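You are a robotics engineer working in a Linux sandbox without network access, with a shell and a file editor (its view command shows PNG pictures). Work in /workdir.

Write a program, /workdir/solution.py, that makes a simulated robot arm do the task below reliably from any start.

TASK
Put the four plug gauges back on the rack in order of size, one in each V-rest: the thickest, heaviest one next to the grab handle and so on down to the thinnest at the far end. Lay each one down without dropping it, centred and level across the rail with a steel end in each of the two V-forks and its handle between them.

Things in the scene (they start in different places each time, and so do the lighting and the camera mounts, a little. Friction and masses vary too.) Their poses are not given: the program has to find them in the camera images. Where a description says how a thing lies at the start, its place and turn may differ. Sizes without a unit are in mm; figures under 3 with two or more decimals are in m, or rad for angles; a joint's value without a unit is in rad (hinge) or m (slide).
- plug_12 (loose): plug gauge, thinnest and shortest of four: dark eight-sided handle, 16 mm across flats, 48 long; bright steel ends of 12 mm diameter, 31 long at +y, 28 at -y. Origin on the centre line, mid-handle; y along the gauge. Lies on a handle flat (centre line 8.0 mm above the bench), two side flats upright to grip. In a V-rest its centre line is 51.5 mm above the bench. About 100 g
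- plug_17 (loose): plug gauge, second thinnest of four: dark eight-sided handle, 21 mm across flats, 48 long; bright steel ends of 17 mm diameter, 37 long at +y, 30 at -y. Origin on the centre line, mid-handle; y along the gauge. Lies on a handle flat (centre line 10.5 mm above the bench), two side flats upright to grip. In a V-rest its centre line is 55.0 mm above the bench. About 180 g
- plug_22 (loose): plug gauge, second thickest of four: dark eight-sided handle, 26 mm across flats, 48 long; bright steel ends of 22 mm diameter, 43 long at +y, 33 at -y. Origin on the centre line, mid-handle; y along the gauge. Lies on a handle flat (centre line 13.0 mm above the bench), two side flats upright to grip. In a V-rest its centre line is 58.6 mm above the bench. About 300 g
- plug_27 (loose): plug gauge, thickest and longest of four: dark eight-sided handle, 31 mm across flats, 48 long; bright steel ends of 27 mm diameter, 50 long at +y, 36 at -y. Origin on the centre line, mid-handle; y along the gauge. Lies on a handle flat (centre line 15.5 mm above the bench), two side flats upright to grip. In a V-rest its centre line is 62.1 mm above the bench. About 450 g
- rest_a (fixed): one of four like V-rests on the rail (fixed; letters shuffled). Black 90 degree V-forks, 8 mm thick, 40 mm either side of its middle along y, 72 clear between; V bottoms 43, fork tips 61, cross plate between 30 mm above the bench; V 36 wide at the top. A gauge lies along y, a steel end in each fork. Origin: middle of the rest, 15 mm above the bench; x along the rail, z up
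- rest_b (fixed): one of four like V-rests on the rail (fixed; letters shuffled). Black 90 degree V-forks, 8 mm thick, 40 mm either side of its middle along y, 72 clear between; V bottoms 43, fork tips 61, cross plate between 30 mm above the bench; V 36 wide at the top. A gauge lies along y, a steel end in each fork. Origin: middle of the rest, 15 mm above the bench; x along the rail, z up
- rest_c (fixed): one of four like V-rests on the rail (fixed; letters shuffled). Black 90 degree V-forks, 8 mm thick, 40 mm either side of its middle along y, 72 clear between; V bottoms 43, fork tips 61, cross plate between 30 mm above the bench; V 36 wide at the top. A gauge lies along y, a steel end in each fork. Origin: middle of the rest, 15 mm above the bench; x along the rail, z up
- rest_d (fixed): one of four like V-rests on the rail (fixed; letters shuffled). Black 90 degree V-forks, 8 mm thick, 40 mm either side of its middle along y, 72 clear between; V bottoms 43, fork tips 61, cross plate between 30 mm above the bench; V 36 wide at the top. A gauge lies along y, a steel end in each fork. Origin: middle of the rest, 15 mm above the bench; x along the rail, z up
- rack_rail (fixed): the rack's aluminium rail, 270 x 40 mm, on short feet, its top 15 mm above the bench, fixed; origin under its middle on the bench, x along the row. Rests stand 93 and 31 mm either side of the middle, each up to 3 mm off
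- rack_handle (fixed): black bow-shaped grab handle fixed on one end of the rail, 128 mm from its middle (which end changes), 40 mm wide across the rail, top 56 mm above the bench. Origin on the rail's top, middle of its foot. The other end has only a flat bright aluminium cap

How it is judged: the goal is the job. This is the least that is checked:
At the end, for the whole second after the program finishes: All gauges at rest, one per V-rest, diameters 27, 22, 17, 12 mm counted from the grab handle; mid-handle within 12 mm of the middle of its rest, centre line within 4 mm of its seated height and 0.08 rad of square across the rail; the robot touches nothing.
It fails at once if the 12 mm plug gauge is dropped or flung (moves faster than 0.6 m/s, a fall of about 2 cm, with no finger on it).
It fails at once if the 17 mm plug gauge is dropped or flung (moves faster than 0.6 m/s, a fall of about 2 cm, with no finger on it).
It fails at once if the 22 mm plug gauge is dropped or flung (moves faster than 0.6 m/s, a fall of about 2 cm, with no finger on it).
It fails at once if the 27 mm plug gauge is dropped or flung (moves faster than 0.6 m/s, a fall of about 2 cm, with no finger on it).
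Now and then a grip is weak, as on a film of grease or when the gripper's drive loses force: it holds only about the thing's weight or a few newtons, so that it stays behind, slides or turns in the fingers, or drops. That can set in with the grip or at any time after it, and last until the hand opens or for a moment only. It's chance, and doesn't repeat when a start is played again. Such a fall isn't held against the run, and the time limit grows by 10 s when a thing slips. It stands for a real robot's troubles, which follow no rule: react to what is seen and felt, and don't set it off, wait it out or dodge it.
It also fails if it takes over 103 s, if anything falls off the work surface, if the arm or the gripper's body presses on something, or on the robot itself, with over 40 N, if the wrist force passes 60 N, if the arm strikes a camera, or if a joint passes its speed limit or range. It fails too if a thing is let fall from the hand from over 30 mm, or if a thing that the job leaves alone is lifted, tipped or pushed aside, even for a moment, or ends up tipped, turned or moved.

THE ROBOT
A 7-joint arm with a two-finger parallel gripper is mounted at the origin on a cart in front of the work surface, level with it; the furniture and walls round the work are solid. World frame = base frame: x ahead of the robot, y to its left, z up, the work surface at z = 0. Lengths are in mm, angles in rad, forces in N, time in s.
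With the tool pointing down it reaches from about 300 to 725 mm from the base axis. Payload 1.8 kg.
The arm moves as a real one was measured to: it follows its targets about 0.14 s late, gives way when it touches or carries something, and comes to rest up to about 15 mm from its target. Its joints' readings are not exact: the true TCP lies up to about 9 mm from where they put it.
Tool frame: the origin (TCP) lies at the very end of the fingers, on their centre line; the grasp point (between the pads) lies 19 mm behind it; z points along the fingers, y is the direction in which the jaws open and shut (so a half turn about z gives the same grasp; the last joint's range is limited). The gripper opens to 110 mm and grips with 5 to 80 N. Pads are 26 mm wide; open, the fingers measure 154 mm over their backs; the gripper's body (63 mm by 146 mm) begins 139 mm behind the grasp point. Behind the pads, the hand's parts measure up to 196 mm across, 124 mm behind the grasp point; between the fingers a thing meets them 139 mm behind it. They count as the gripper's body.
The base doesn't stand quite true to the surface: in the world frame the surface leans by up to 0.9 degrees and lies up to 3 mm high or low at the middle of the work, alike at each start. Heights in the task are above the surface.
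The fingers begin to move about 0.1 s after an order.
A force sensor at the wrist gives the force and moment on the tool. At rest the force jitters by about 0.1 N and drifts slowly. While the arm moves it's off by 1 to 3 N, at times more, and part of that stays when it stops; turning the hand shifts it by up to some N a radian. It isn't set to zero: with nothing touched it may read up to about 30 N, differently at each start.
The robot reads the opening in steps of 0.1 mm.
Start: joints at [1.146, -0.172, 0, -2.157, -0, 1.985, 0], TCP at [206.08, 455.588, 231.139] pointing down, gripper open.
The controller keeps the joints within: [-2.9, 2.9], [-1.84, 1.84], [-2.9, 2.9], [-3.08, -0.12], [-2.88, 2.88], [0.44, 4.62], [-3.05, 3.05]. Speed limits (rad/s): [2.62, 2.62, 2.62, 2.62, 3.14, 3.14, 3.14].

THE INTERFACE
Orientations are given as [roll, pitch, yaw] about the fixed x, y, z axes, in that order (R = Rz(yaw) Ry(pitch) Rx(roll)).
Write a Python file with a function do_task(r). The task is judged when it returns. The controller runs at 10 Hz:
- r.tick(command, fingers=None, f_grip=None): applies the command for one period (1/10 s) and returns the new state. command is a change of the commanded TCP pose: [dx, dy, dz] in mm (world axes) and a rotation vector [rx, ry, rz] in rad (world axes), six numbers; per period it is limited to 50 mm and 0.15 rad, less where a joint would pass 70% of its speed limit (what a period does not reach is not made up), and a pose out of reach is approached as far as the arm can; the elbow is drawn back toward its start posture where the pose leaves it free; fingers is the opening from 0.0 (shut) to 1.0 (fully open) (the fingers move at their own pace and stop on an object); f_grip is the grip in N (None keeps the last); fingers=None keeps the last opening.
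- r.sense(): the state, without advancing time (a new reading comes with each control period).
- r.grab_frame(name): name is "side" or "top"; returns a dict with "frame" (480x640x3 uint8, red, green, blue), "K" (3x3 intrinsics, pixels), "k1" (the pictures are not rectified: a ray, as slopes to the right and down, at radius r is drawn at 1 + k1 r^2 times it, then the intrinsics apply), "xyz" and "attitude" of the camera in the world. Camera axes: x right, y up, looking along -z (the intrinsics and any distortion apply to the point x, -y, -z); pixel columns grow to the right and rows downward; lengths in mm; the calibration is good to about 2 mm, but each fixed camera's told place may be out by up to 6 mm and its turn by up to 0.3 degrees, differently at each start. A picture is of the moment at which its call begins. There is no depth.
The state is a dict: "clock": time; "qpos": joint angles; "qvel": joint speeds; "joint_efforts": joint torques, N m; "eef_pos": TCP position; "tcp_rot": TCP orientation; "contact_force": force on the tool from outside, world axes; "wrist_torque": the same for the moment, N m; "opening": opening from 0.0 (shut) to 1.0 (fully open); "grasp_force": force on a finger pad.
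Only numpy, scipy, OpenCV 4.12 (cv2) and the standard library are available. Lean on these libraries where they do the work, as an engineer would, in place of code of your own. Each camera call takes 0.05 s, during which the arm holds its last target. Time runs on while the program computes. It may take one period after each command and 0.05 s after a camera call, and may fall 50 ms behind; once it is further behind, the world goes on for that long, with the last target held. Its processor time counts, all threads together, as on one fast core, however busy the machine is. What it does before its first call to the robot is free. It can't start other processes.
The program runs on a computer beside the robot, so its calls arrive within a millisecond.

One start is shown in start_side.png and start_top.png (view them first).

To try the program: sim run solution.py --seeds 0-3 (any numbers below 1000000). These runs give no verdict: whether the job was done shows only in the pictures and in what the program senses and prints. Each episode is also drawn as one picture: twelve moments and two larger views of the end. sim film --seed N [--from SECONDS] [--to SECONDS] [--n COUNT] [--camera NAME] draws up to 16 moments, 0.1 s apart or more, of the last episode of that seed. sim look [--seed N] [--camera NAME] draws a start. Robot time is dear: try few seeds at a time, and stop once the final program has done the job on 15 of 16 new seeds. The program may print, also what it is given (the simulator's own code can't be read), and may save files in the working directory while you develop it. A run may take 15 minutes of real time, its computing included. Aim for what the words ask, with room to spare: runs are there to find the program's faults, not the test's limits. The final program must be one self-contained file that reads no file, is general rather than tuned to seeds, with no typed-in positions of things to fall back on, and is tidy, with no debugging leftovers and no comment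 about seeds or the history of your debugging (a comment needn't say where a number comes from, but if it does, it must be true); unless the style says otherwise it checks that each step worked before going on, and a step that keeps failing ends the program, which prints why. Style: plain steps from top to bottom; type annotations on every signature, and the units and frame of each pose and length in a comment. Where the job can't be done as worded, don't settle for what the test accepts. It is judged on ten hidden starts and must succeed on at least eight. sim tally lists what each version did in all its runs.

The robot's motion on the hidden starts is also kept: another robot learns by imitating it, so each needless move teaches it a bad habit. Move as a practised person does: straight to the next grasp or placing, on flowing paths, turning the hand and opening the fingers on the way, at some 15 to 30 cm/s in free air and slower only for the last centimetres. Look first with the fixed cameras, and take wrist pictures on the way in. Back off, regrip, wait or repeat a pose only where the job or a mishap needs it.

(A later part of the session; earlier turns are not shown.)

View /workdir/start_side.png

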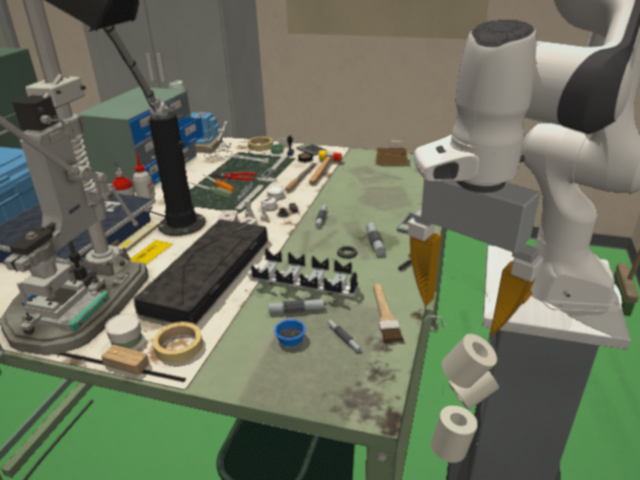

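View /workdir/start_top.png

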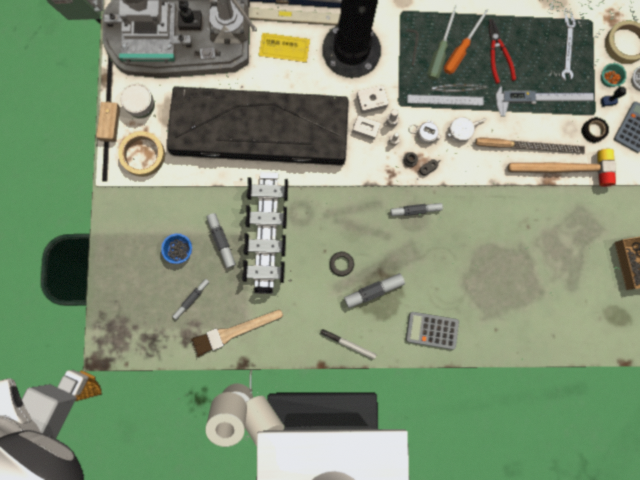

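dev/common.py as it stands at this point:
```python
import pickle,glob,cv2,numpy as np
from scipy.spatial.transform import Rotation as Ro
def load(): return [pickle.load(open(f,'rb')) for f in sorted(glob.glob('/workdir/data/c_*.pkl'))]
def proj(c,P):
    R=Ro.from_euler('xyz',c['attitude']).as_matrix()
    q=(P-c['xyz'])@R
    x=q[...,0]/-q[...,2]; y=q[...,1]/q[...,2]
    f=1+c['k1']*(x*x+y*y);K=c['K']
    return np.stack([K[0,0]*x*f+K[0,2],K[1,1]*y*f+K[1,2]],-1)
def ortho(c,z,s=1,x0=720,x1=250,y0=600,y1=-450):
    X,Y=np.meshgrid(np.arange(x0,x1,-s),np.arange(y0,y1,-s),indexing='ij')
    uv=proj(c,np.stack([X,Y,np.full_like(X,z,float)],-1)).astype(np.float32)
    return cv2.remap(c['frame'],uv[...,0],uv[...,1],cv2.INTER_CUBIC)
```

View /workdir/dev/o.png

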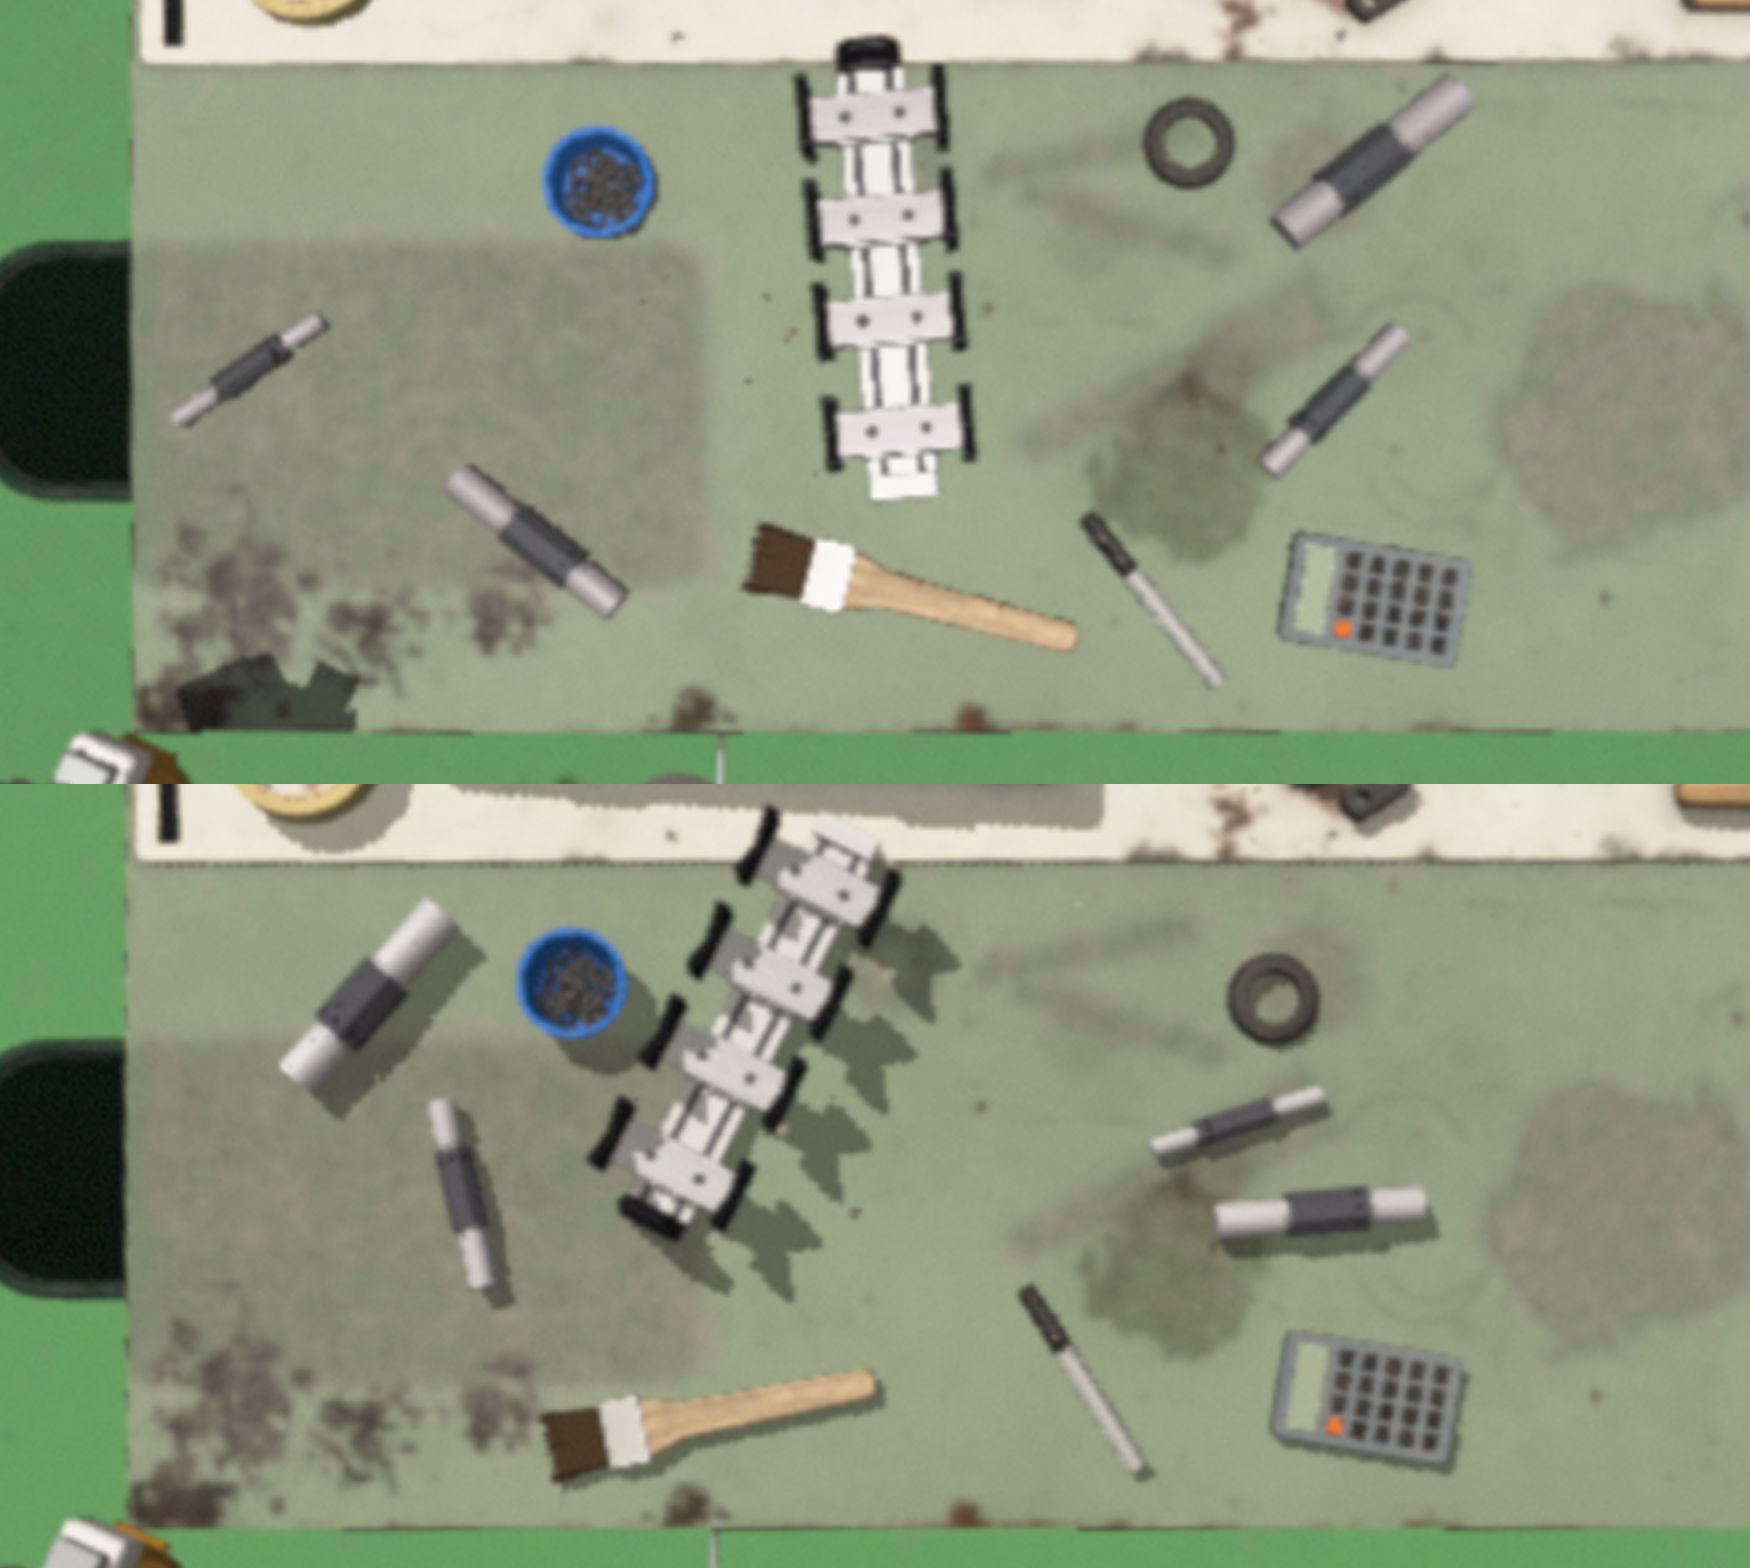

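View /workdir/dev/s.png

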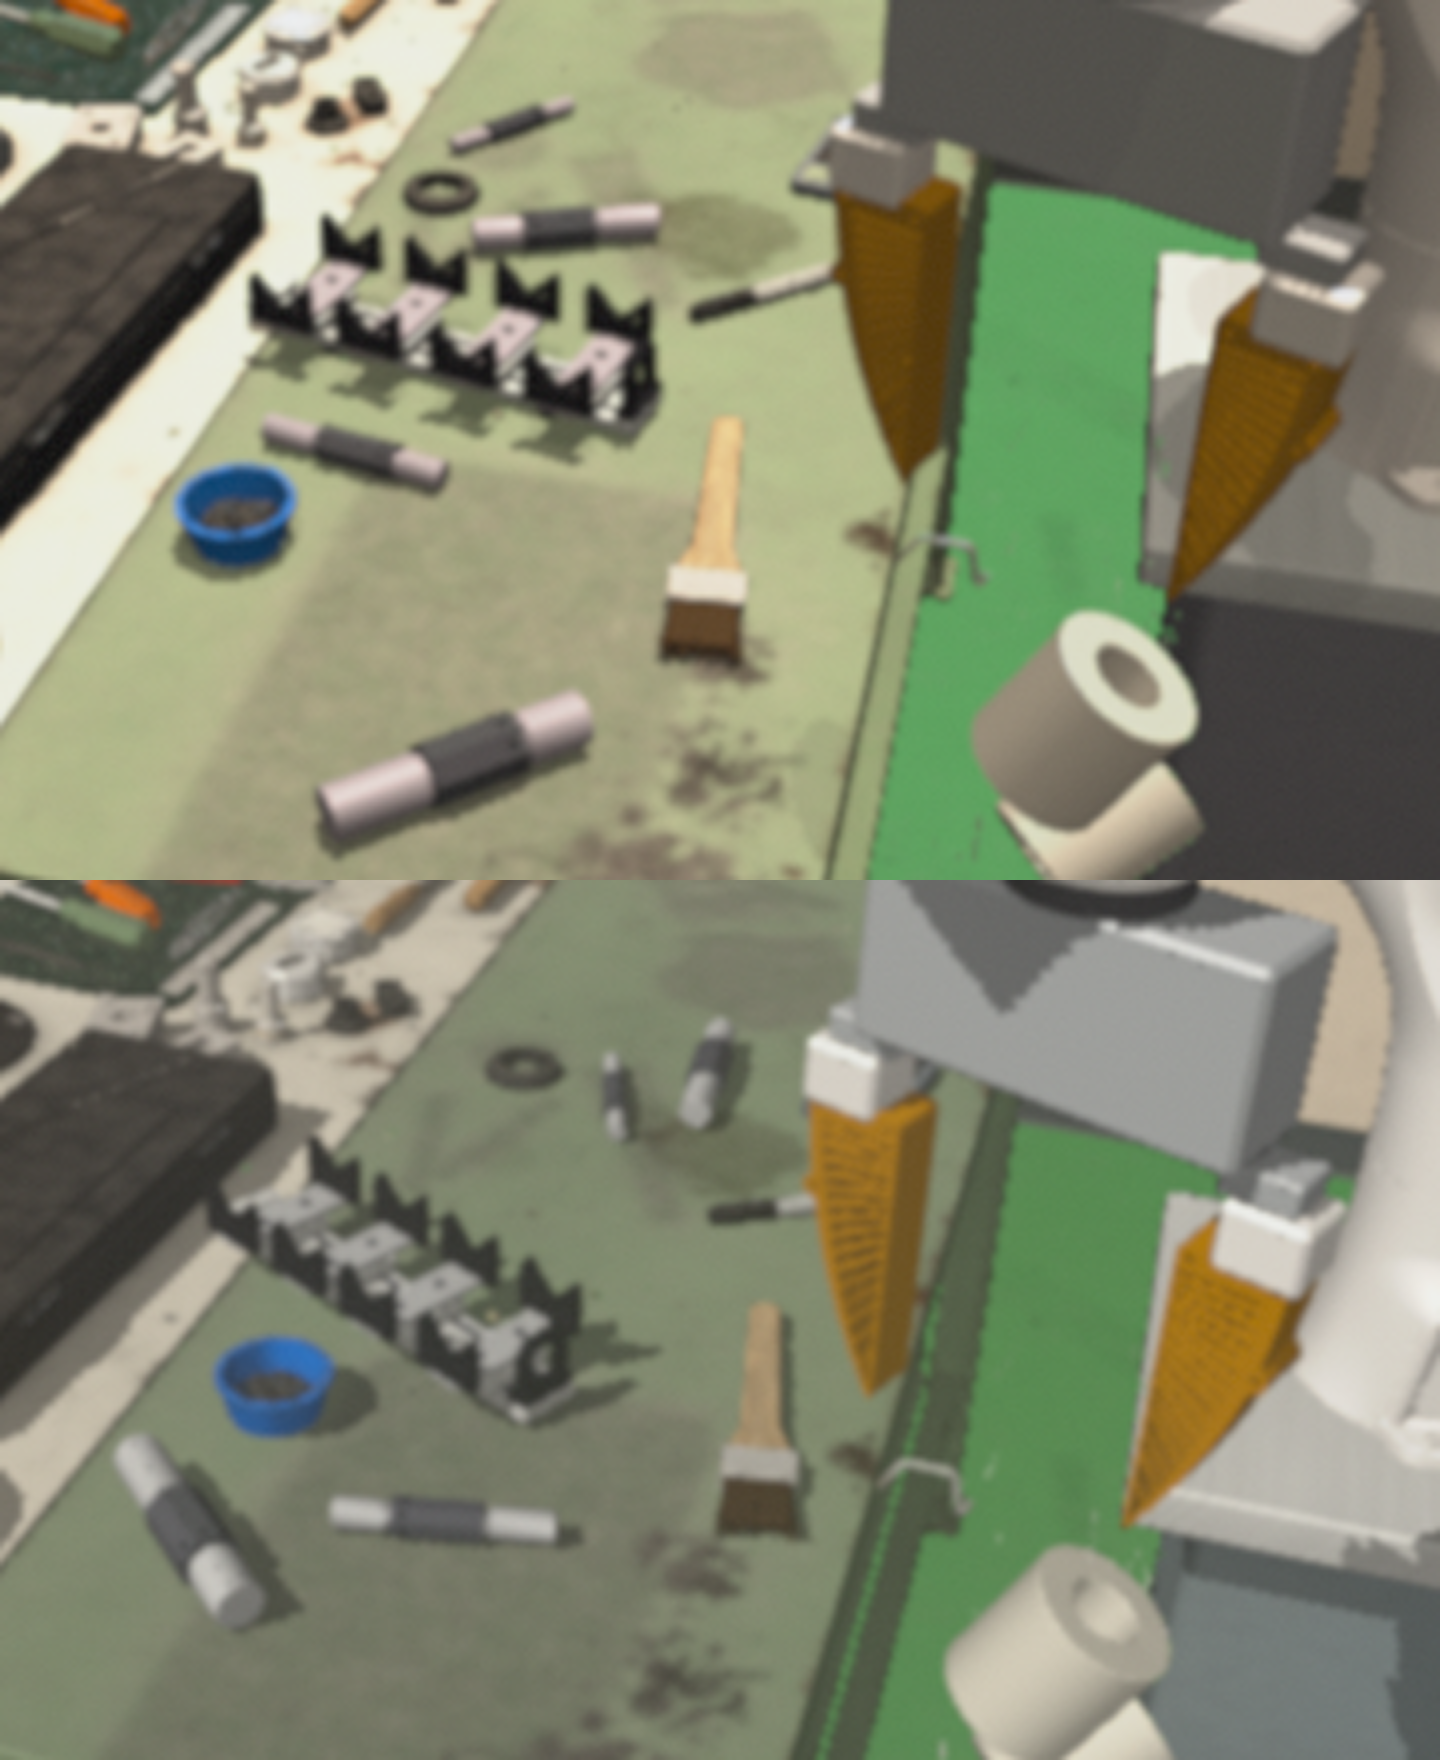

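```bash
cd /workdir; cat > dev/per.py <<'E'
from dataclasses import dataclass
from itertools import product
from typing import Callable
import cv2, numpy as np
from scipy.optimize import least_squares
from scipy.spatial.transform import Rotation
cv2.setNumThreads(1)
Array=np.ndarray
ENDS={12:(31,28),17:(37,30),22:(43,33),27:(50,36)}
class View:
    def __init__(s,shot):
        s.image=shot['frame'].astype(np.float32); s.K=shot['K']; s.k1=shot['k1']; s.xyz=np.array(shot['xyz'],float)
        s.R=Rotation.from_euler('xyz',shot['attitude']).as_matrix()
    def project(s,P):
        q=(P-s.xyz)@s.R
        sl=q[...,:2]/q[...,2:]*[-1,1]
        sl=sl*(1+s.k1*(sl**2).sum(-1,keepdims=True))
        return sl*s.K.diagonal()[:2]+s.K[:2,2]
    def sample(s,P):
        uv=s.project(P).astype(np.float32)
        return cv2.remap(s.image,uv,None,cv2.INTER_LINEAR,borderMode=cv2.BORDER_REPLICATE)
def rz(a): c,s=np.cos(a),np.sin(a); return np.array([[c,-s,0],[s,c,0],[0,0,1]])
def box(x,y,z): return np.array(list(product(x,y,z)),float)
def prism(r,y0,y1,n):
    a=(np.arange(n)+.5)*2*np.pi/n
    return np.array([[r*np.cos(t),y,r*np.sin(t)] for y in(y0,y1) for t in a])
def cover(view,solid,px):
    h=cv2.convexHull(view.project(solid).astype(np.float32))[:,0]
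    e=np.roll(h,-1,0)-h
    n=np.stack([-e[:,1],e[:,0]],1)/(np.linalg.norm(e,axis=1,keepdims=True)+1e-6)
    d=(n@px.T-(n*h).sum(1)[:,None]).min(0)
    return .5+.5*np.tanh(d/1.1)
def around(view,solids,m):
    mask=np.zeros(view.image.shape[:2],np.uint8)
    for s in solids: cv2.fillConvexPoly(mask,cv2.convexHull(np.rint(view.project(s)).astype(np.int32)),1)
    mask=cv2.dilate(mask,cv2.getStructuringElement(cv2.MORPH_ELLIPSE,(2*m+1,2*m+1)))
    return cv2.findNonZero(mask)[:,0]
def fit(view,model,p0,steps,margin=4,nfev=12):
    ij=around(view,[s for _,s in model(p0)],margin); px=ij.astype(np.float32)
    seen=view.image[ij[:,1],ij[:,0]]
    # chroma weighted up
    T=np.array([[1,1,1],[-3,6,-3],[4,0,-4]],np.float32).T/3
    seen=seen@T; seen/=np.median(seen[:,0])
    def res(u):
        parts=model(p0+u*steps)
        W=np.zeros((max(c for c,_ in parts)+1,len(px)),np.float32); W[0]=1
        for c,s in parts:
            a=cover(view,s,px); W*=1-a; W[c]+=a
        col=np.linalg.solve(W@W.T+1e-3*np.eye(len(W)),W@seen)
        return (W.T@col-seen).ravel()
    def jac(u):
        r0=res(u); return np.stack([(res(u+.2*e)-r0)/.2 for e in np.eye(len(u))],1)
    o=least_squares(res,np.zeros(len(p0)),jac,loss='soft_l1',f_scale=.1,max_nfev=nfev,xtol=1e-2,ftol=1e-3,x_scale=1.0)
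    return p0+o.x*steps,1-(o.fun**2).sum()/((seen-seen.mean(0))**2).sum()
def gauge(view,c,yaw,d):
    a=np.interp(d,list(ENDS),[e[0] for e in ENDS.values()]);b=np.interp(d,list(ENDS),[e[1] for e in ENDS.values()])
    R=rz(yaw)
    parts=[(1,prism(d/2,24,24+a,12)),(2,prism((d/2+2)/np.cos(np.pi/8),-24,24,8)),(1,prism(d/2,-24-b,-24,12))]
    if (view.xyz-c)@R[:,1]>0: parts.reverse()
    return [(k,s@R.T+c) for k,s in parts]
CELL=3.0
def plan(view,z):
    X,Y=np.meshgrid(np.arange(200,820,CELL),np.arange(-620,620,CELL),indexing='ij')
    P=np.stack([X,Y,np.full_like(X,z)],-1)
    return P,view.sample(P)
def template(rects,yaw,half):
    g=np.arange(-half,half+1)*CELL
    X,Y=np.meshgrid(g,g,indexing='ij'); c,s=np.cos(yaw),np.sin(yaw)
    x,y=c*X+s*Y,-s*X+c*Y
    t=np.zeros(X.shape,np.float32); m=t.copy()
    for x0,y0,hx,hy,v in rects:
        a=np.clip((hx-abs(x-x0))/CELL+.5,0,1)*np.clip((hy-abs(y-y0))/CELL+.5,0,1)
        t+=a*(v-t); m=np.maximum(m,a)
    m=(m>.5).astype(np.float32)
    t=(t-(t*m).sum()/m.sum())*m
    return (t/np.linalg.norm(t)).astype(np.float32),m
def search(img,temps):
    best=np.full(img.shape,-1.,np.float32); arg=np.zeros(img.shape)
    for yaw,(t,m) in temps:
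        n=m.sum(); s1=cv2.filter2D(img,-1,m); s2=cv2.filter2D(img*img,-1,m)
        sc=cv2.filter2D(img,-1,t)/np.sqrt(np.maximum(s2-s1*s1/n,0)+n*.05**2)
        arg[sc>best]=yaw; best=np.maximum(best,sc)
    return best,arg
GT=[(a,template([(0,0,d/2+12,66,0),(0,0,d/2,55,.6),(0,0,d/2+2,24,-.6)],a,24)) for d in(14,23) for a in np.arange(18)*np.pi/18]
RR=[(0,0,140,52,0),(0,0,125,20,.7)]+[r for x in(-93,-31,31,93) for r in[(x,0,14,36,.6),(x,40,24,4,-1),(x,-40,24,4,-1)]]
RT=[(a,template(RR,a,50)) for a in np.arange(36)*np.pi/36]
def rack(view,p,hs):
    R=rz(p[2]); o=np.array([p[0],p[1],0])
    parts=[(1,box((-135,135),(-20,20),(5,15)))]
    xs=np.array([-93,-31,31,93])+(p[3:7] if len(p)>3 else 0)
    for x in xs: parts.append((2,box((x-14,x+14),(-36,36),(24,30))))
    for x in xs:
        for y in(-40,40):
            for s in(-1,1): parts.append((3,np.array([(x+s*u,y+v,z) for u,z in((-2,26),(24,26),(24,61),(18,61),(-2,41)) for v in(-4,4)])))
    parts.append((3,box((hs*123,hs*133),(-20,20),(15,56))))
    return [(k,s@R.T+o) for k,s in parts]
def peaks(sc,P,n,rad):
    sc=np.where((np.hypot(P[...,0],P[...,1])<740)&(P[...,0]>280),sc,-1); out=[]
    for _ in range(n):
        i=np.unravel_index(sc.argmax(),sc.shape); out.append((i,sc[i])); sc[np.linalg.norm(P-P[i],axis=-1)<rad]=-1
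    return out
if __name__=='__main__':
    from common import load
    import time
    ims=[]
    for k,d in enumerate(load()):
        v=View(d['top']); t0=time.time()
        P,im=plan(v,12); b=np.log(im[...,2]+20)
        sc,ar=search(b,GT); pk=peaks(sc,P,7,35); t1=time.time()
        print(k,'g',[round(float(s),2) for _,s in pk])
        out=cv2.resize(d['top']['frame'][:,:,::-1],None,fx=2,fy=2,interpolation=cv2.INTER_CUBIC)
        def draw(parts,col):
            for _,s in parts: cv2.polylines(out,[cv2.convexHull(np.rint((v.project(s)*2+.5)*16).astype(np.int32))],True,col,1,cv2.LINE_AA,4)
        for i,s in pk[:5]:
            mod=lambda p:gauge(v,np.array([p[0],p[1],p[3]/2+2]),p[2],p[3])
            rs=[fit(v,mod,np.array([*P[i][:2],ar[i]+f,20.]),np.array([1,1,.02,1]),5) for f in(0,np.pi)]
            p,q=max(rs,key=lambda r:r[1]); print('   ',p.round(2),[round(r[1],2) for r in rs])
            draw(mod(p),(0,0,255))
        t2=time.time()
        P,im=plan(v,35); sc,ar=search(np.log(im[...,2]+20),RT); pk=peaks(sc,P,2,80); i=pk[0][0]; t3=time.time()
        rs=[fit(v,lambda p:rack(v,p,1),np.array([*P[i][:2],ar[i]+f]),np.array([1,1,.01]),3) for f in(0,np.pi)]
        p,q=max(rs,key=lambda r:r[1]); print('  rack',[round(float(s),2) for _,s in pk],p.round(2),[round(r[1],2) for r in rs],np.diff([t0,t1,t2,t3,time.time()]).round(2))
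        draw(rack(v,p,1),(255,0,0)); ims.append(out[280:700,160:1060])
    cv2.imwrite('/workdir/dev/o.png',np.vstack([np.hstack(ims[i:i+2]) for i in range(0,12,2)]))
E
OMP_NUM_THREADS=1 python3 dev/per.py
```

View /workdir/dev/o.png

```text
0 g [0.73, 0.73, 0.71, 0.71, 0.71, 0.65, 0.64]
    [518.25 443.76   1.02  17.38] [np.float64(0.75), np.float64(0.72)]
    [401.15 -52.88   2.19  10.16] [np.float64(0.6), np.float64(0.52)]
    [358.25 261.43   1.81  27.77] [np.float64(0.75), np.float64(0.74)]
    [ 5.5069e+02 -3.1176e+02  2.7000e-01  1.1950e+01] [np.float64(0.82), np.float64(0.82)]
    [4.7969e+02 2.8281e+02 3.7000e-01 2.2730e+01] [np.float64(0.75), np.float64(0.7)]
  rack [0.76, 0.55] [505.62  34.18   3.59] [np.float64(0.45), np.float64(0.52)] [0.74 0.47 0.69 0.14]
1 g [0.83, 0.79, 0.71, 0.7, 0.67, 0.66, 0.62]
    [ 548.59 -354.01    3.29   16.85] [np.float64(0.79), np.float64(0.84)]
    [548.76 -74.16   3.66  22.06] [np.float64(0.73), np.float64(0.81)]
    [402.81  -5.18   5.54   8.21] [np.float64(0.79), np.float64(0.81)]
    [556.6  289.64   0.82  13.76] [np.float64(0.67), np.float64(0.65)]
    [467.15 463.62   4.92  31.22] [np.float64(0.48), np.float64(0.54)]
  rack [0.77, 0.61] [556.71  86.7    2.66] [np.float64(0.78), np.float64(0.55)] [0.59 0.41 0.69 0.23]
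2 g [0.71, 0.71, 0.7, 0.69, 0.68, 0.65, 0.64]
    [ 582.93 -247.62    3.27   23.27] [np.float64(0.69), np.float64(0.74)]
    [574.91 376.03   6.09  26.45] [np.float64(0.68), np.float64(0.71)]
    [393.36 -25.86   2.29   9.93] [np.float64(0.62), np.float64(0.54)]
    [335.17 276.17   4.96  26.94] [np.float64(0.44), np.float64(0.48)]
    [4.8721e+02 2.7876e+02 1.1000e-01 1.6780e+01] [np.float64(0.69), np.float64(0.67)]
  rack [0.73, 0.6] [560.8   30.4    2.73] [np.float64(0.67), np.float64(0.4)] [0.59 0.39 0.71 0.21]
3 g [0.78, 0.76, 0.75, 0.72, 0.71, 0.7, 0.65]
    [ 618.81 -217.3     3.82   26.8 ] [np.float64(0.69), np.float64(0.8)]
    [ 478.13 -198.69    3.94   16.65] [np.float64(0.76), np.float64(0.82)]
    [500.48 451.53   0.61  12.03] [np.float64(0.8), np.float64(0.79)]
    [392.43 274.68   5.61  22.18] [np.float64(0.61), np.float64(0.69)]
    [394.47 -65.07   5.38   8.39] [np.float64(0.65), np.float64(0.65)]
  rack [0.77, 0.58] [5.5535e+02 6.8390e+01 8.0000e-02] [np.float64(0.76), np.float64(0.55)] [0.6  0.4  0.71 0.17]
4 g [0.79, 0.74, 0.73, 0.72, 0.71, 0.69, 0.65]
    [583.23 200.41   4.55  16.88] [np.float64(0.76), np.float64(0.81)]
    [451.65 422.69   5.47  26.12] [np.float64(0.63), np.float64(0.72)]
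    [ 607.56 -210.21    5.62   12.76] [np.float64(0.8), np.float64(0.81)]
    [361.88 297.72   1.6   29.25] [np.float64(0.74), np.float64(0.74)]
    [535.97 -65.23   1.99  21.8 ] [np.float64(0.68), np.float64(0.65)]
  rack [0.7, 0.59] [562.83  94.27   2.92] [np.float64(0.76), np.float64(0.51)] [0.6  0.4  0.71 0.22]
5 g [0.81, 0.77, 0.76, 0.74, 0.71, 0.69, 0.63]
    [453.9  272.71   3.35  16.67] [np.float64(0.78), np.float64(0.81)]
    [5.2730e+02 3.7318e+02 9.0000e-02 1.1940e+01] [np.float64(0.84), np.float64(0.84)]
    [ 548.45 -229.64    3.47   22.41] [np.float64(0.71), np.float64(0.79)]
    [ 454.41 -158.39    2.74   26.35] [np.float64(0.71), np.float64(0.58)]
    [375.93 -29.99   5.52   8.33] [np.float64(0.81), np.float64(0.82)]
  rack [0.75, 0.61] [591.38  51.52   2.72] [np.float64(0.7), np.float64(0.49)] [0.58 0.38 0.69 0.2 ]
6 g [0.8, 0.75, 0.73, 0.72, 0.71, 0.67, 0.63]
    [500.87 227.43   5.29  11.04] [np.float64(0.83), np.float64(0.87)]
    [ 523.52 -190.87    1.28   25.92] [np.float64(0.79), np.float64(0.72)]
    [413.23 433.91   4.99  16.61] [np.float64(0.65), np.float64(0.73)]
    [332.58 311.12   5.11  26.37] [np.float64(0.56), np.float64(0.59)]
    [373.57  45.27   5.68   8.74] [np.float64(0.76), np.float64(0.79)]
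  rack [0.71, 0.61] [549.36 -43.22   6.16] [np.float64(0.61), np.float64(0.74)] [0.58 0.42 0.7  0.21]
7 g [0.72, 0.72, 0.7, 0.69, 0.69, 0.68, 0.66]
    [542.84 269.46   1.71  13.16] [np.float64(0.77), np.float64(0.76)]
    [506.8  378.64   0.69  17.64] [np.float64(0.72), np.float64(0.7)]
    [372.33 -20.69   5.51   8.26] [np.float64(0.78), np.float64(0.8)]
    [335.89 299.65   5.19  26.99] [np.float64(0.57), np.float64(0.63)]
    [ 456.91 -108.29    3.46   22.  ] [np.float64(0.62), np.float64(0.69)]
  rack [0.77, 0.6] [507.48  75.93   2.87] [np.float64(0.52), np.float64(0.42)] [0.63 0.34 0.79 0.16]
8 g [0.79, 0.73, 0.71, 0.68, 0.68, 0.67, 0.64]
    [450.4  278.08   5.92  12.09] [np.float64(0.8), np.float64(0.81)]
    [531.71 389.98   5.84  17.36] [np.float64(0.74), np.float64(0.75)]
    [378.43 -33.67   5.62   9.23] [np.float64(0.78), np.float64(0.8)]
    [ 547.43 -253.16    2.91   31.61] [np.float64(0.71), np.float64(0.69)]
    [ 472.49 -163.9     3.48   22.04] [np.float64(0.57), np.float64(0.66)]
  rack [0.77, 0.58] [598.85  31.22   3.41] [np.float64(0.52), np.float64(0.69)] [0.64 0.41 0.74 0.13]
9 g [0.84, 0.79, 0.78, 0.74, 0.73, 0.66, 0.63]
    [ 544.99 -251.69    2.94   11.68] [np.float64(0.88), np.float64(0.87)]
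    [481.71 264.95   3.41  16.46] [np.float64(0.79), np.float64(0.81)]
    [578.69 361.94   3.14  27.25] [np.float64(0.71), np.float64(0.72)]
    [ 465.5  -175.85    3.4    21.2 ] [np.float64(0.65), np.float64(0.75)]
    [377.5  -32.02   5.42   8.42] [np.float64(0.82), np.float64(0.83)]
  rack [0.79, 0.57] [558.56  96.1    3.43] [np.float64(0.54), np.float64(0.77)] [0.62 0.37 0.73 0.23]
10 g [0.82, 0.81, 0.76, 0.72, 0.71, 0.67, 0.65]
    [541.36 367.42   2.84  16.06] [np.float64(0.87), np.float64(0.84)]
    [453.57 287.43   3.26  11.33] [np.float64(0.88), np.float64(0.88)]
    [ 555.49 -252.49    3.47   21.94] [np.float64(0.67), np.float64(0.77)]
    [383.83 -20.74   5.53   8.2 ] [np.float64(0.8), np.float64(0.82)]
    [ 439.28 -169.12    3.06   26.51] [np.float64(0.51), np.float64(0.67)]
  rack [0.77, 0.62] [540.24  45.05   2.79] [np.float64(0.57), np.float64(0.46)] [0.72 0.43 0.69 0.16]
11 g [0.74, 0.73, 0.67, 0.66, 0.65, 0.64, 0.63]
    [322.59 254.16   4.94  26.35] [np.float64(0.5), np.float64(0.52)]
    [398.56 -27.53   5.27   8.25] [np.float64(0.78), np.float64(0.8)]
    [649.24 355.7    0.97 330.77] [np.float64(0.55), np.float64(0.53)]
    [572.55 372.98   3.34  45.86] [np.float64(0.55), np.float64(0.55)]
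    [477.36 323.41   1.79  17.4 ] [np.float64(0.58), np.float64(0.57)]
  rack [0.68, 0.5] [573.39 150.05   2.67] [np.float64(0.62), np.float64(0.4)] [0.62 0.57 0.76 0.27]
```

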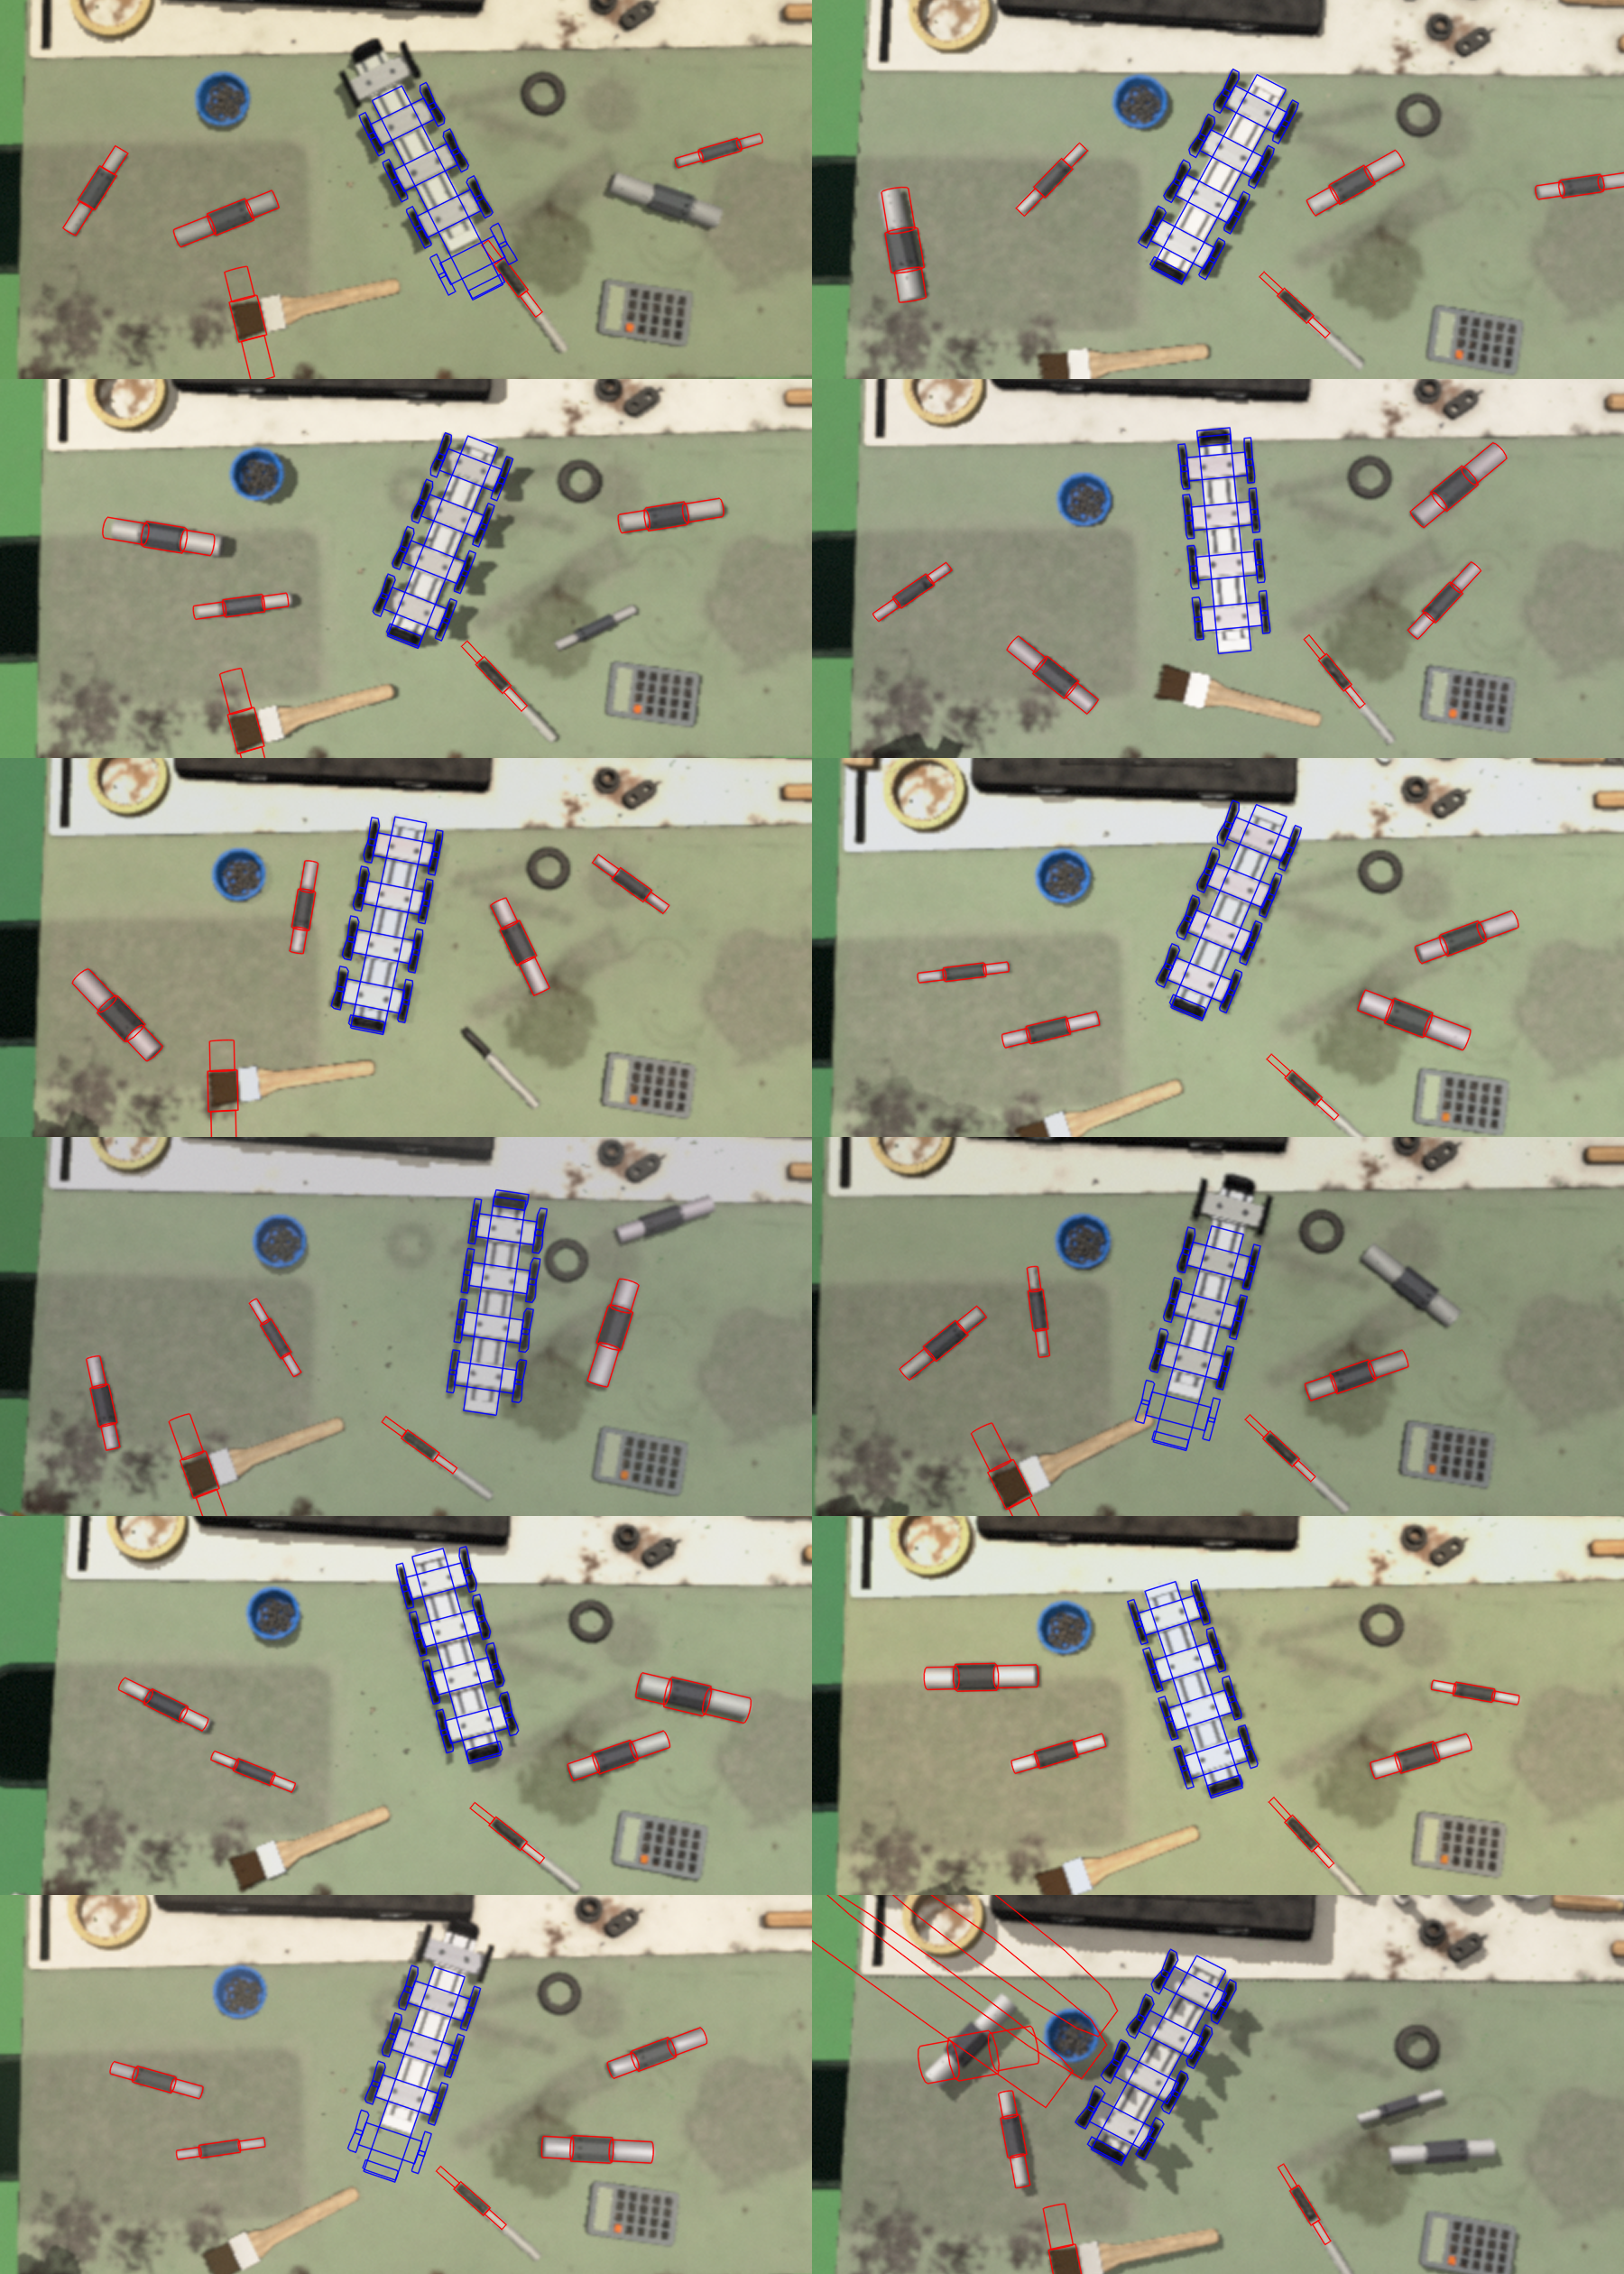

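```bash
cd /workdir; python3 - <<'E'
s=open('dev/per.py').read()
a=s.index('CELL=3.0'); b=s.index('def rack(')
s=s[:a]+'''CELL=3.0
def tone(rgb):
    l=np.log(rgb+15)
    return l@np.array([[1,1,1],[-3,6,-3],[4,0,-4]],np.float32).T/3
def scan(view,z,pre,probes,score,nang,n,apart):
    X,Y=np.meshgrid(np.arange(130,890,CELL),np.arange(-750,750,CELL),indexing='ij')
    P=np.stack([X,Y,np.full_like(X,z)],-1)
    plan=tone(cv2.GaussianBlur(view.sample(P),(0,0),.6))
    rel=plan[...,0]-cv2.blur(plan[...,0],(25,25))
    ok=pre(rel)&(np.hypot(X,Y)<740)&(X>270)
    cells=np.argwhere(ok); best=np.full(len(cells),-9.); yaw=np.zeros(len(cells))
    flat=plan.reshape(-1,3); base=cells@[X.shape[1],1]
    for a in np.arange(nang)*np.pi/nang:
        off=np.rint(probes@rz(a)[:2,:2].T/CELL).astype(int)@[X.shape[1],1]
        sc=score(flat.take(base+off[...,None],0,mode='clip'))
        yaw[sc>best]=a; best=np.maximum(best,sc)
    xy=P[ok][:,:2]; out=[]
    for _ in range(n):
        i=best.argmax(); out.append((np.array([*xy[i],yaw[i]]),best[i])); best[np.linalg.norm(xy-xy[i],axis=1)<apart]=-9
    return out
GP=np.array([[(0,s*6),(0,s*18),(0,s*32),(0,s*45),(-21,s*39),(21,s*39)] for s in(-1,1)],float)
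def gscore(t):
    handle=t[:,:2,:,0].max((0,1)); 
    ends=t[:,2:4]
    e=ends.mean(1)
    stand=np.linalg.norm(t[:,4:]-e[:,None],axis=-1).mean(1).min(0)
    return np.minimum(ends[...,0].min((0,1))-handle,2*stand)-np.linalg.norm(e[0]-e[1],axis=-1)-np.linalg.norm(e.mean(0)[:,1:],axis=-1)
RP=np.array([[(x,-22),(x,0),(x,22),(x-10,-40),(x+10,-40),(x-10,40),(x+10,40)] for x in(-93,-31,31,93)],float)
def rscore(t):
    c=t[:,:3,:,0].mean(1)-np.maximum(t[:,3:5,:,0].mean(1),t[:,5:,:,0].mean(1))
    return c.min(0)+c.mean(0)
'''+s[b:]
s=s.replace("P,im=plan(v,12); b=np.log(im[...,2]+20)\n        sc,ar=search(b,GT); pk=peaks(sc,P,7,35)","pk=scan(v,14,lambda r:r<-.2,GP,gscore,36,7,35)")
s=s.replace("pk[:5]","pk[:4]").replace("np.array([*P[i][:2],ar[i]+f,20.])","np.array([*i[:2],i[2]+f,20.])")
s=s.replace("P,im=plan(v,35); sc,ar=search(np.log(im[...,2]+20),RT); pk=peaks(sc,P,2,80)","pk=scan(v,42,lambda r:r>.15,RP,rscore,60,2,40)").replace("np.array([*P[i][:2],ar[i]+f])","np.array([*i[:2],i[2]+f])")
s=s.replace("round(r[1],2)","round(float(r[1]),2)").replace("import time","import time; np.set_printoptions(suppress=True)")
open('dev/per.py','w').write(s)
E
OMP_NUM_THREADS=1 python3 dev/per.py
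```

```text
0 g [0.67, 0.37, 0.32, 0.32, 0.29, 0.24, 0.23]
    [738.32   0.81   1.22  47.18] [0.8, 0.7]
    [518.25 443.76   1.02  17.36] [0.75, 0.72]
    [479.69 282.8    0.37  22.76] [0.75, 0.7]
    [ 550.68 -311.74    0.27   12.  ] [0.83, 0.82]
  rack [2.03, 1.16] [560.08  60.39   0.45] [0.68, 0.47] [0.06 0.31 0.09 0.2 ]
1 g [0.52, 0.52, 0.51, 0.43, 0.35, 0.27, 0.19]
    [548.78 -74.17   3.66  21.99] [0.73, 0.81]
    [ 548.57 -353.99    3.29   16.95] [0.8, 0.85]
    [556.61 289.65   0.82  13.74] [0.67, 0.65]
    [467.15 470.88   4.98  23.69] [0.6, 0.68]
  rack [2.09, 1.23] [556.6   86.77   2.66] [0.77, 0.53] [0.06 0.32 0.1  0.19]
2 g [0.52, 0.49, 0.48, 0.43, 0.26, 0.24, 0.15]
    [ 582.97 -247.65    3.27   23.13] [0.69, 0.74]
    [ 446.34 -152.53    3.56   12.94] [0.66, 0.68]
    [575.17 376.4    6.09  25.53] [0.72, 0.73]
    [442.99  77.72   2.79  10.06] [0.63, 0.63]
  rack [2.39, 1.09] [560.83  30.39   2.73] [0.66, 0.39] [0.06 0.34 0.1  0.18]
3 g [0.51, 0.48, 0.48, 0.37, 0.25, 0.22, 0.16]
    [ 478.13 -198.72    3.94   16.57] [0.74, 0.81]
    [500.28 451.84   3.75  11.94] [0.76, 0.79]
    [ 618.81 -217.31    3.82   26.77] [0.68, 0.79]
    [688.88  80.57   3.23  12.74] [0.42, 0.42]
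  rack [1.92, 0.91] [555.25  68.4    0.08] [0.72, 0.52] [0.06 0.23 0.09 0.13]
4 g [0.52, 0.52, 0.52, 0.51, 0.42, 0.32, 0.27]
    [583.28 200.41   4.55  16.75] [0.76, 0.8]
    [535.97 -65.23   1.99  21.78] [0.67, 0.66]
    [451.61 422.67   5.47  26.2 ] [0.62, 0.71]
    [742.09  -5.88   1.26  51.07] [0.81, 0.67]
  rack [2.63, 1.14] [562.84  94.27   2.92] [0.75, 0.5] [0.06 0.33 0.1  0.16]
5 g [0.82, 0.61, 0.59, 0.58, 0.52, 0.44, 0.22]
    [730.75   7.48   4.73  79.05] [0.79, 0.84]
    [474.77 104.87   2.73   9.32] [0.54, 0.54]
    [ 454.42 -158.35    2.74   26.41] [0.7, 0.58]
    [ 548.48 -229.7     3.46   22.29] [0.71, 0.79]
  rack [2.52, 0.99] [591.27  51.58   2.72] [0.75, 0.52] [0.07 0.37 0.1  0.22]
6 g [0.6, 0.51, 0.45, 0.45, 0.36, 0.27, 0.24]
    [413.36 434.12   4.99  16.24] [0.64, 0.71]
    [ 523.52 -190.99    1.28   25.44] [0.8, 0.74]
    [ 660.75 -249.47    3.55   22.41] [0.48, 0.5]
    [500.88 227.44   5.29  11.03] [0.82, 0.87]
  rack [1.58, 0.7] [549.36 -43.23   6.16] [0.62, 0.77] [0.05 0.26 0.1  0.25]
7 g [0.46, 0.46, 0.42, 0.28, 0.27, 0.27, 0.26]
    [506.8  378.67   0.69  17.63] [0.72, 0.7]
    [ 562.35 -186.06    5.59   28.75] [0.61, 0.65]
    [693.08  19.44   5.93  13.42] [0.51, 0.52]
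    [298.8  525.72   4.4   34.44] [0.19, 0.45]
  rack [2.34, 0.87] [566.39  59.53   6.01] [0.5, 0.74] [0.05 0.36 0.11 0.22]
8 g [0.63, 0.63, 0.56, 0.53, 0.38, 0.28, 0.27]
    [531.7  389.98   5.84  17.38] [0.74, 0.75]
    [ 548.37 -253.72    2.93   30.31] [0.62, 0.58]
    [ 472.38 -163.79    3.48   22.28] [0.57, 0.65]
    [450.4  278.07   5.92  12.09] [0.8, 0.81]
  rack [2.52, 0.92] [598.76  31.18   3.41] [0.53, 0.71] [0.07 0.37 0.11 0.33]
9 g [0.76, 0.64, 0.64, 0.63, 0.35, 0.29, 0.27]
    [578.82 362.14   3.14  26.74] [0.71, 0.72]
    [ 465.48 -175.84    3.4    21.24] [0.64, 0.74]
    [481.72 264.96   3.41  16.43] [0.79, 0.81]
    [ 544.99 -251.71    2.94   11.66] [0.88, 0.87]
  rack [2.09, 0.89] [558.53  96.09   3.43] [0.57, 0.79] [0.07 0.35 0.12 0.26]
10 g [0.76, 0.42, 0.41, 0.4, 0.32, 0.22, 0.21]
    [722.85  44.94   1.52 144.35] [0.63, 0.59]
    [ 439.3  -168.95    3.06   26.79] [0.69, 0.5]
    [541.36 367.43   2.84  16.02] [0.88, 0.85]
    [ 555.51 -252.54    3.47   21.86] [0.67, 0.77]
  rack [1.9, 0.78] [597.61  24.06   5.93] [0.53, 0.77] [0.06 0.33 0.09 0.26]
11 g [0.7, 0.65, 0.58, 0.55, 0.47, 0.36, 0.32]
    [587.4  382.1    4.01  27.68] [0.56, 0.61]
    [ 464.52 -196.57    0.09   20.39] [0.66, 0.59]
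    [477.38 323.9    1.79  16.73] [0.59, 0.58]
    [ 512.34 -142.15    0.34   21.71] [0.57, 0.57]
  rack [2.53, 1.11] [573.49 150.02   2.67] [0.66, 0.44] [0.07 0.38 0.12 0.26]
```

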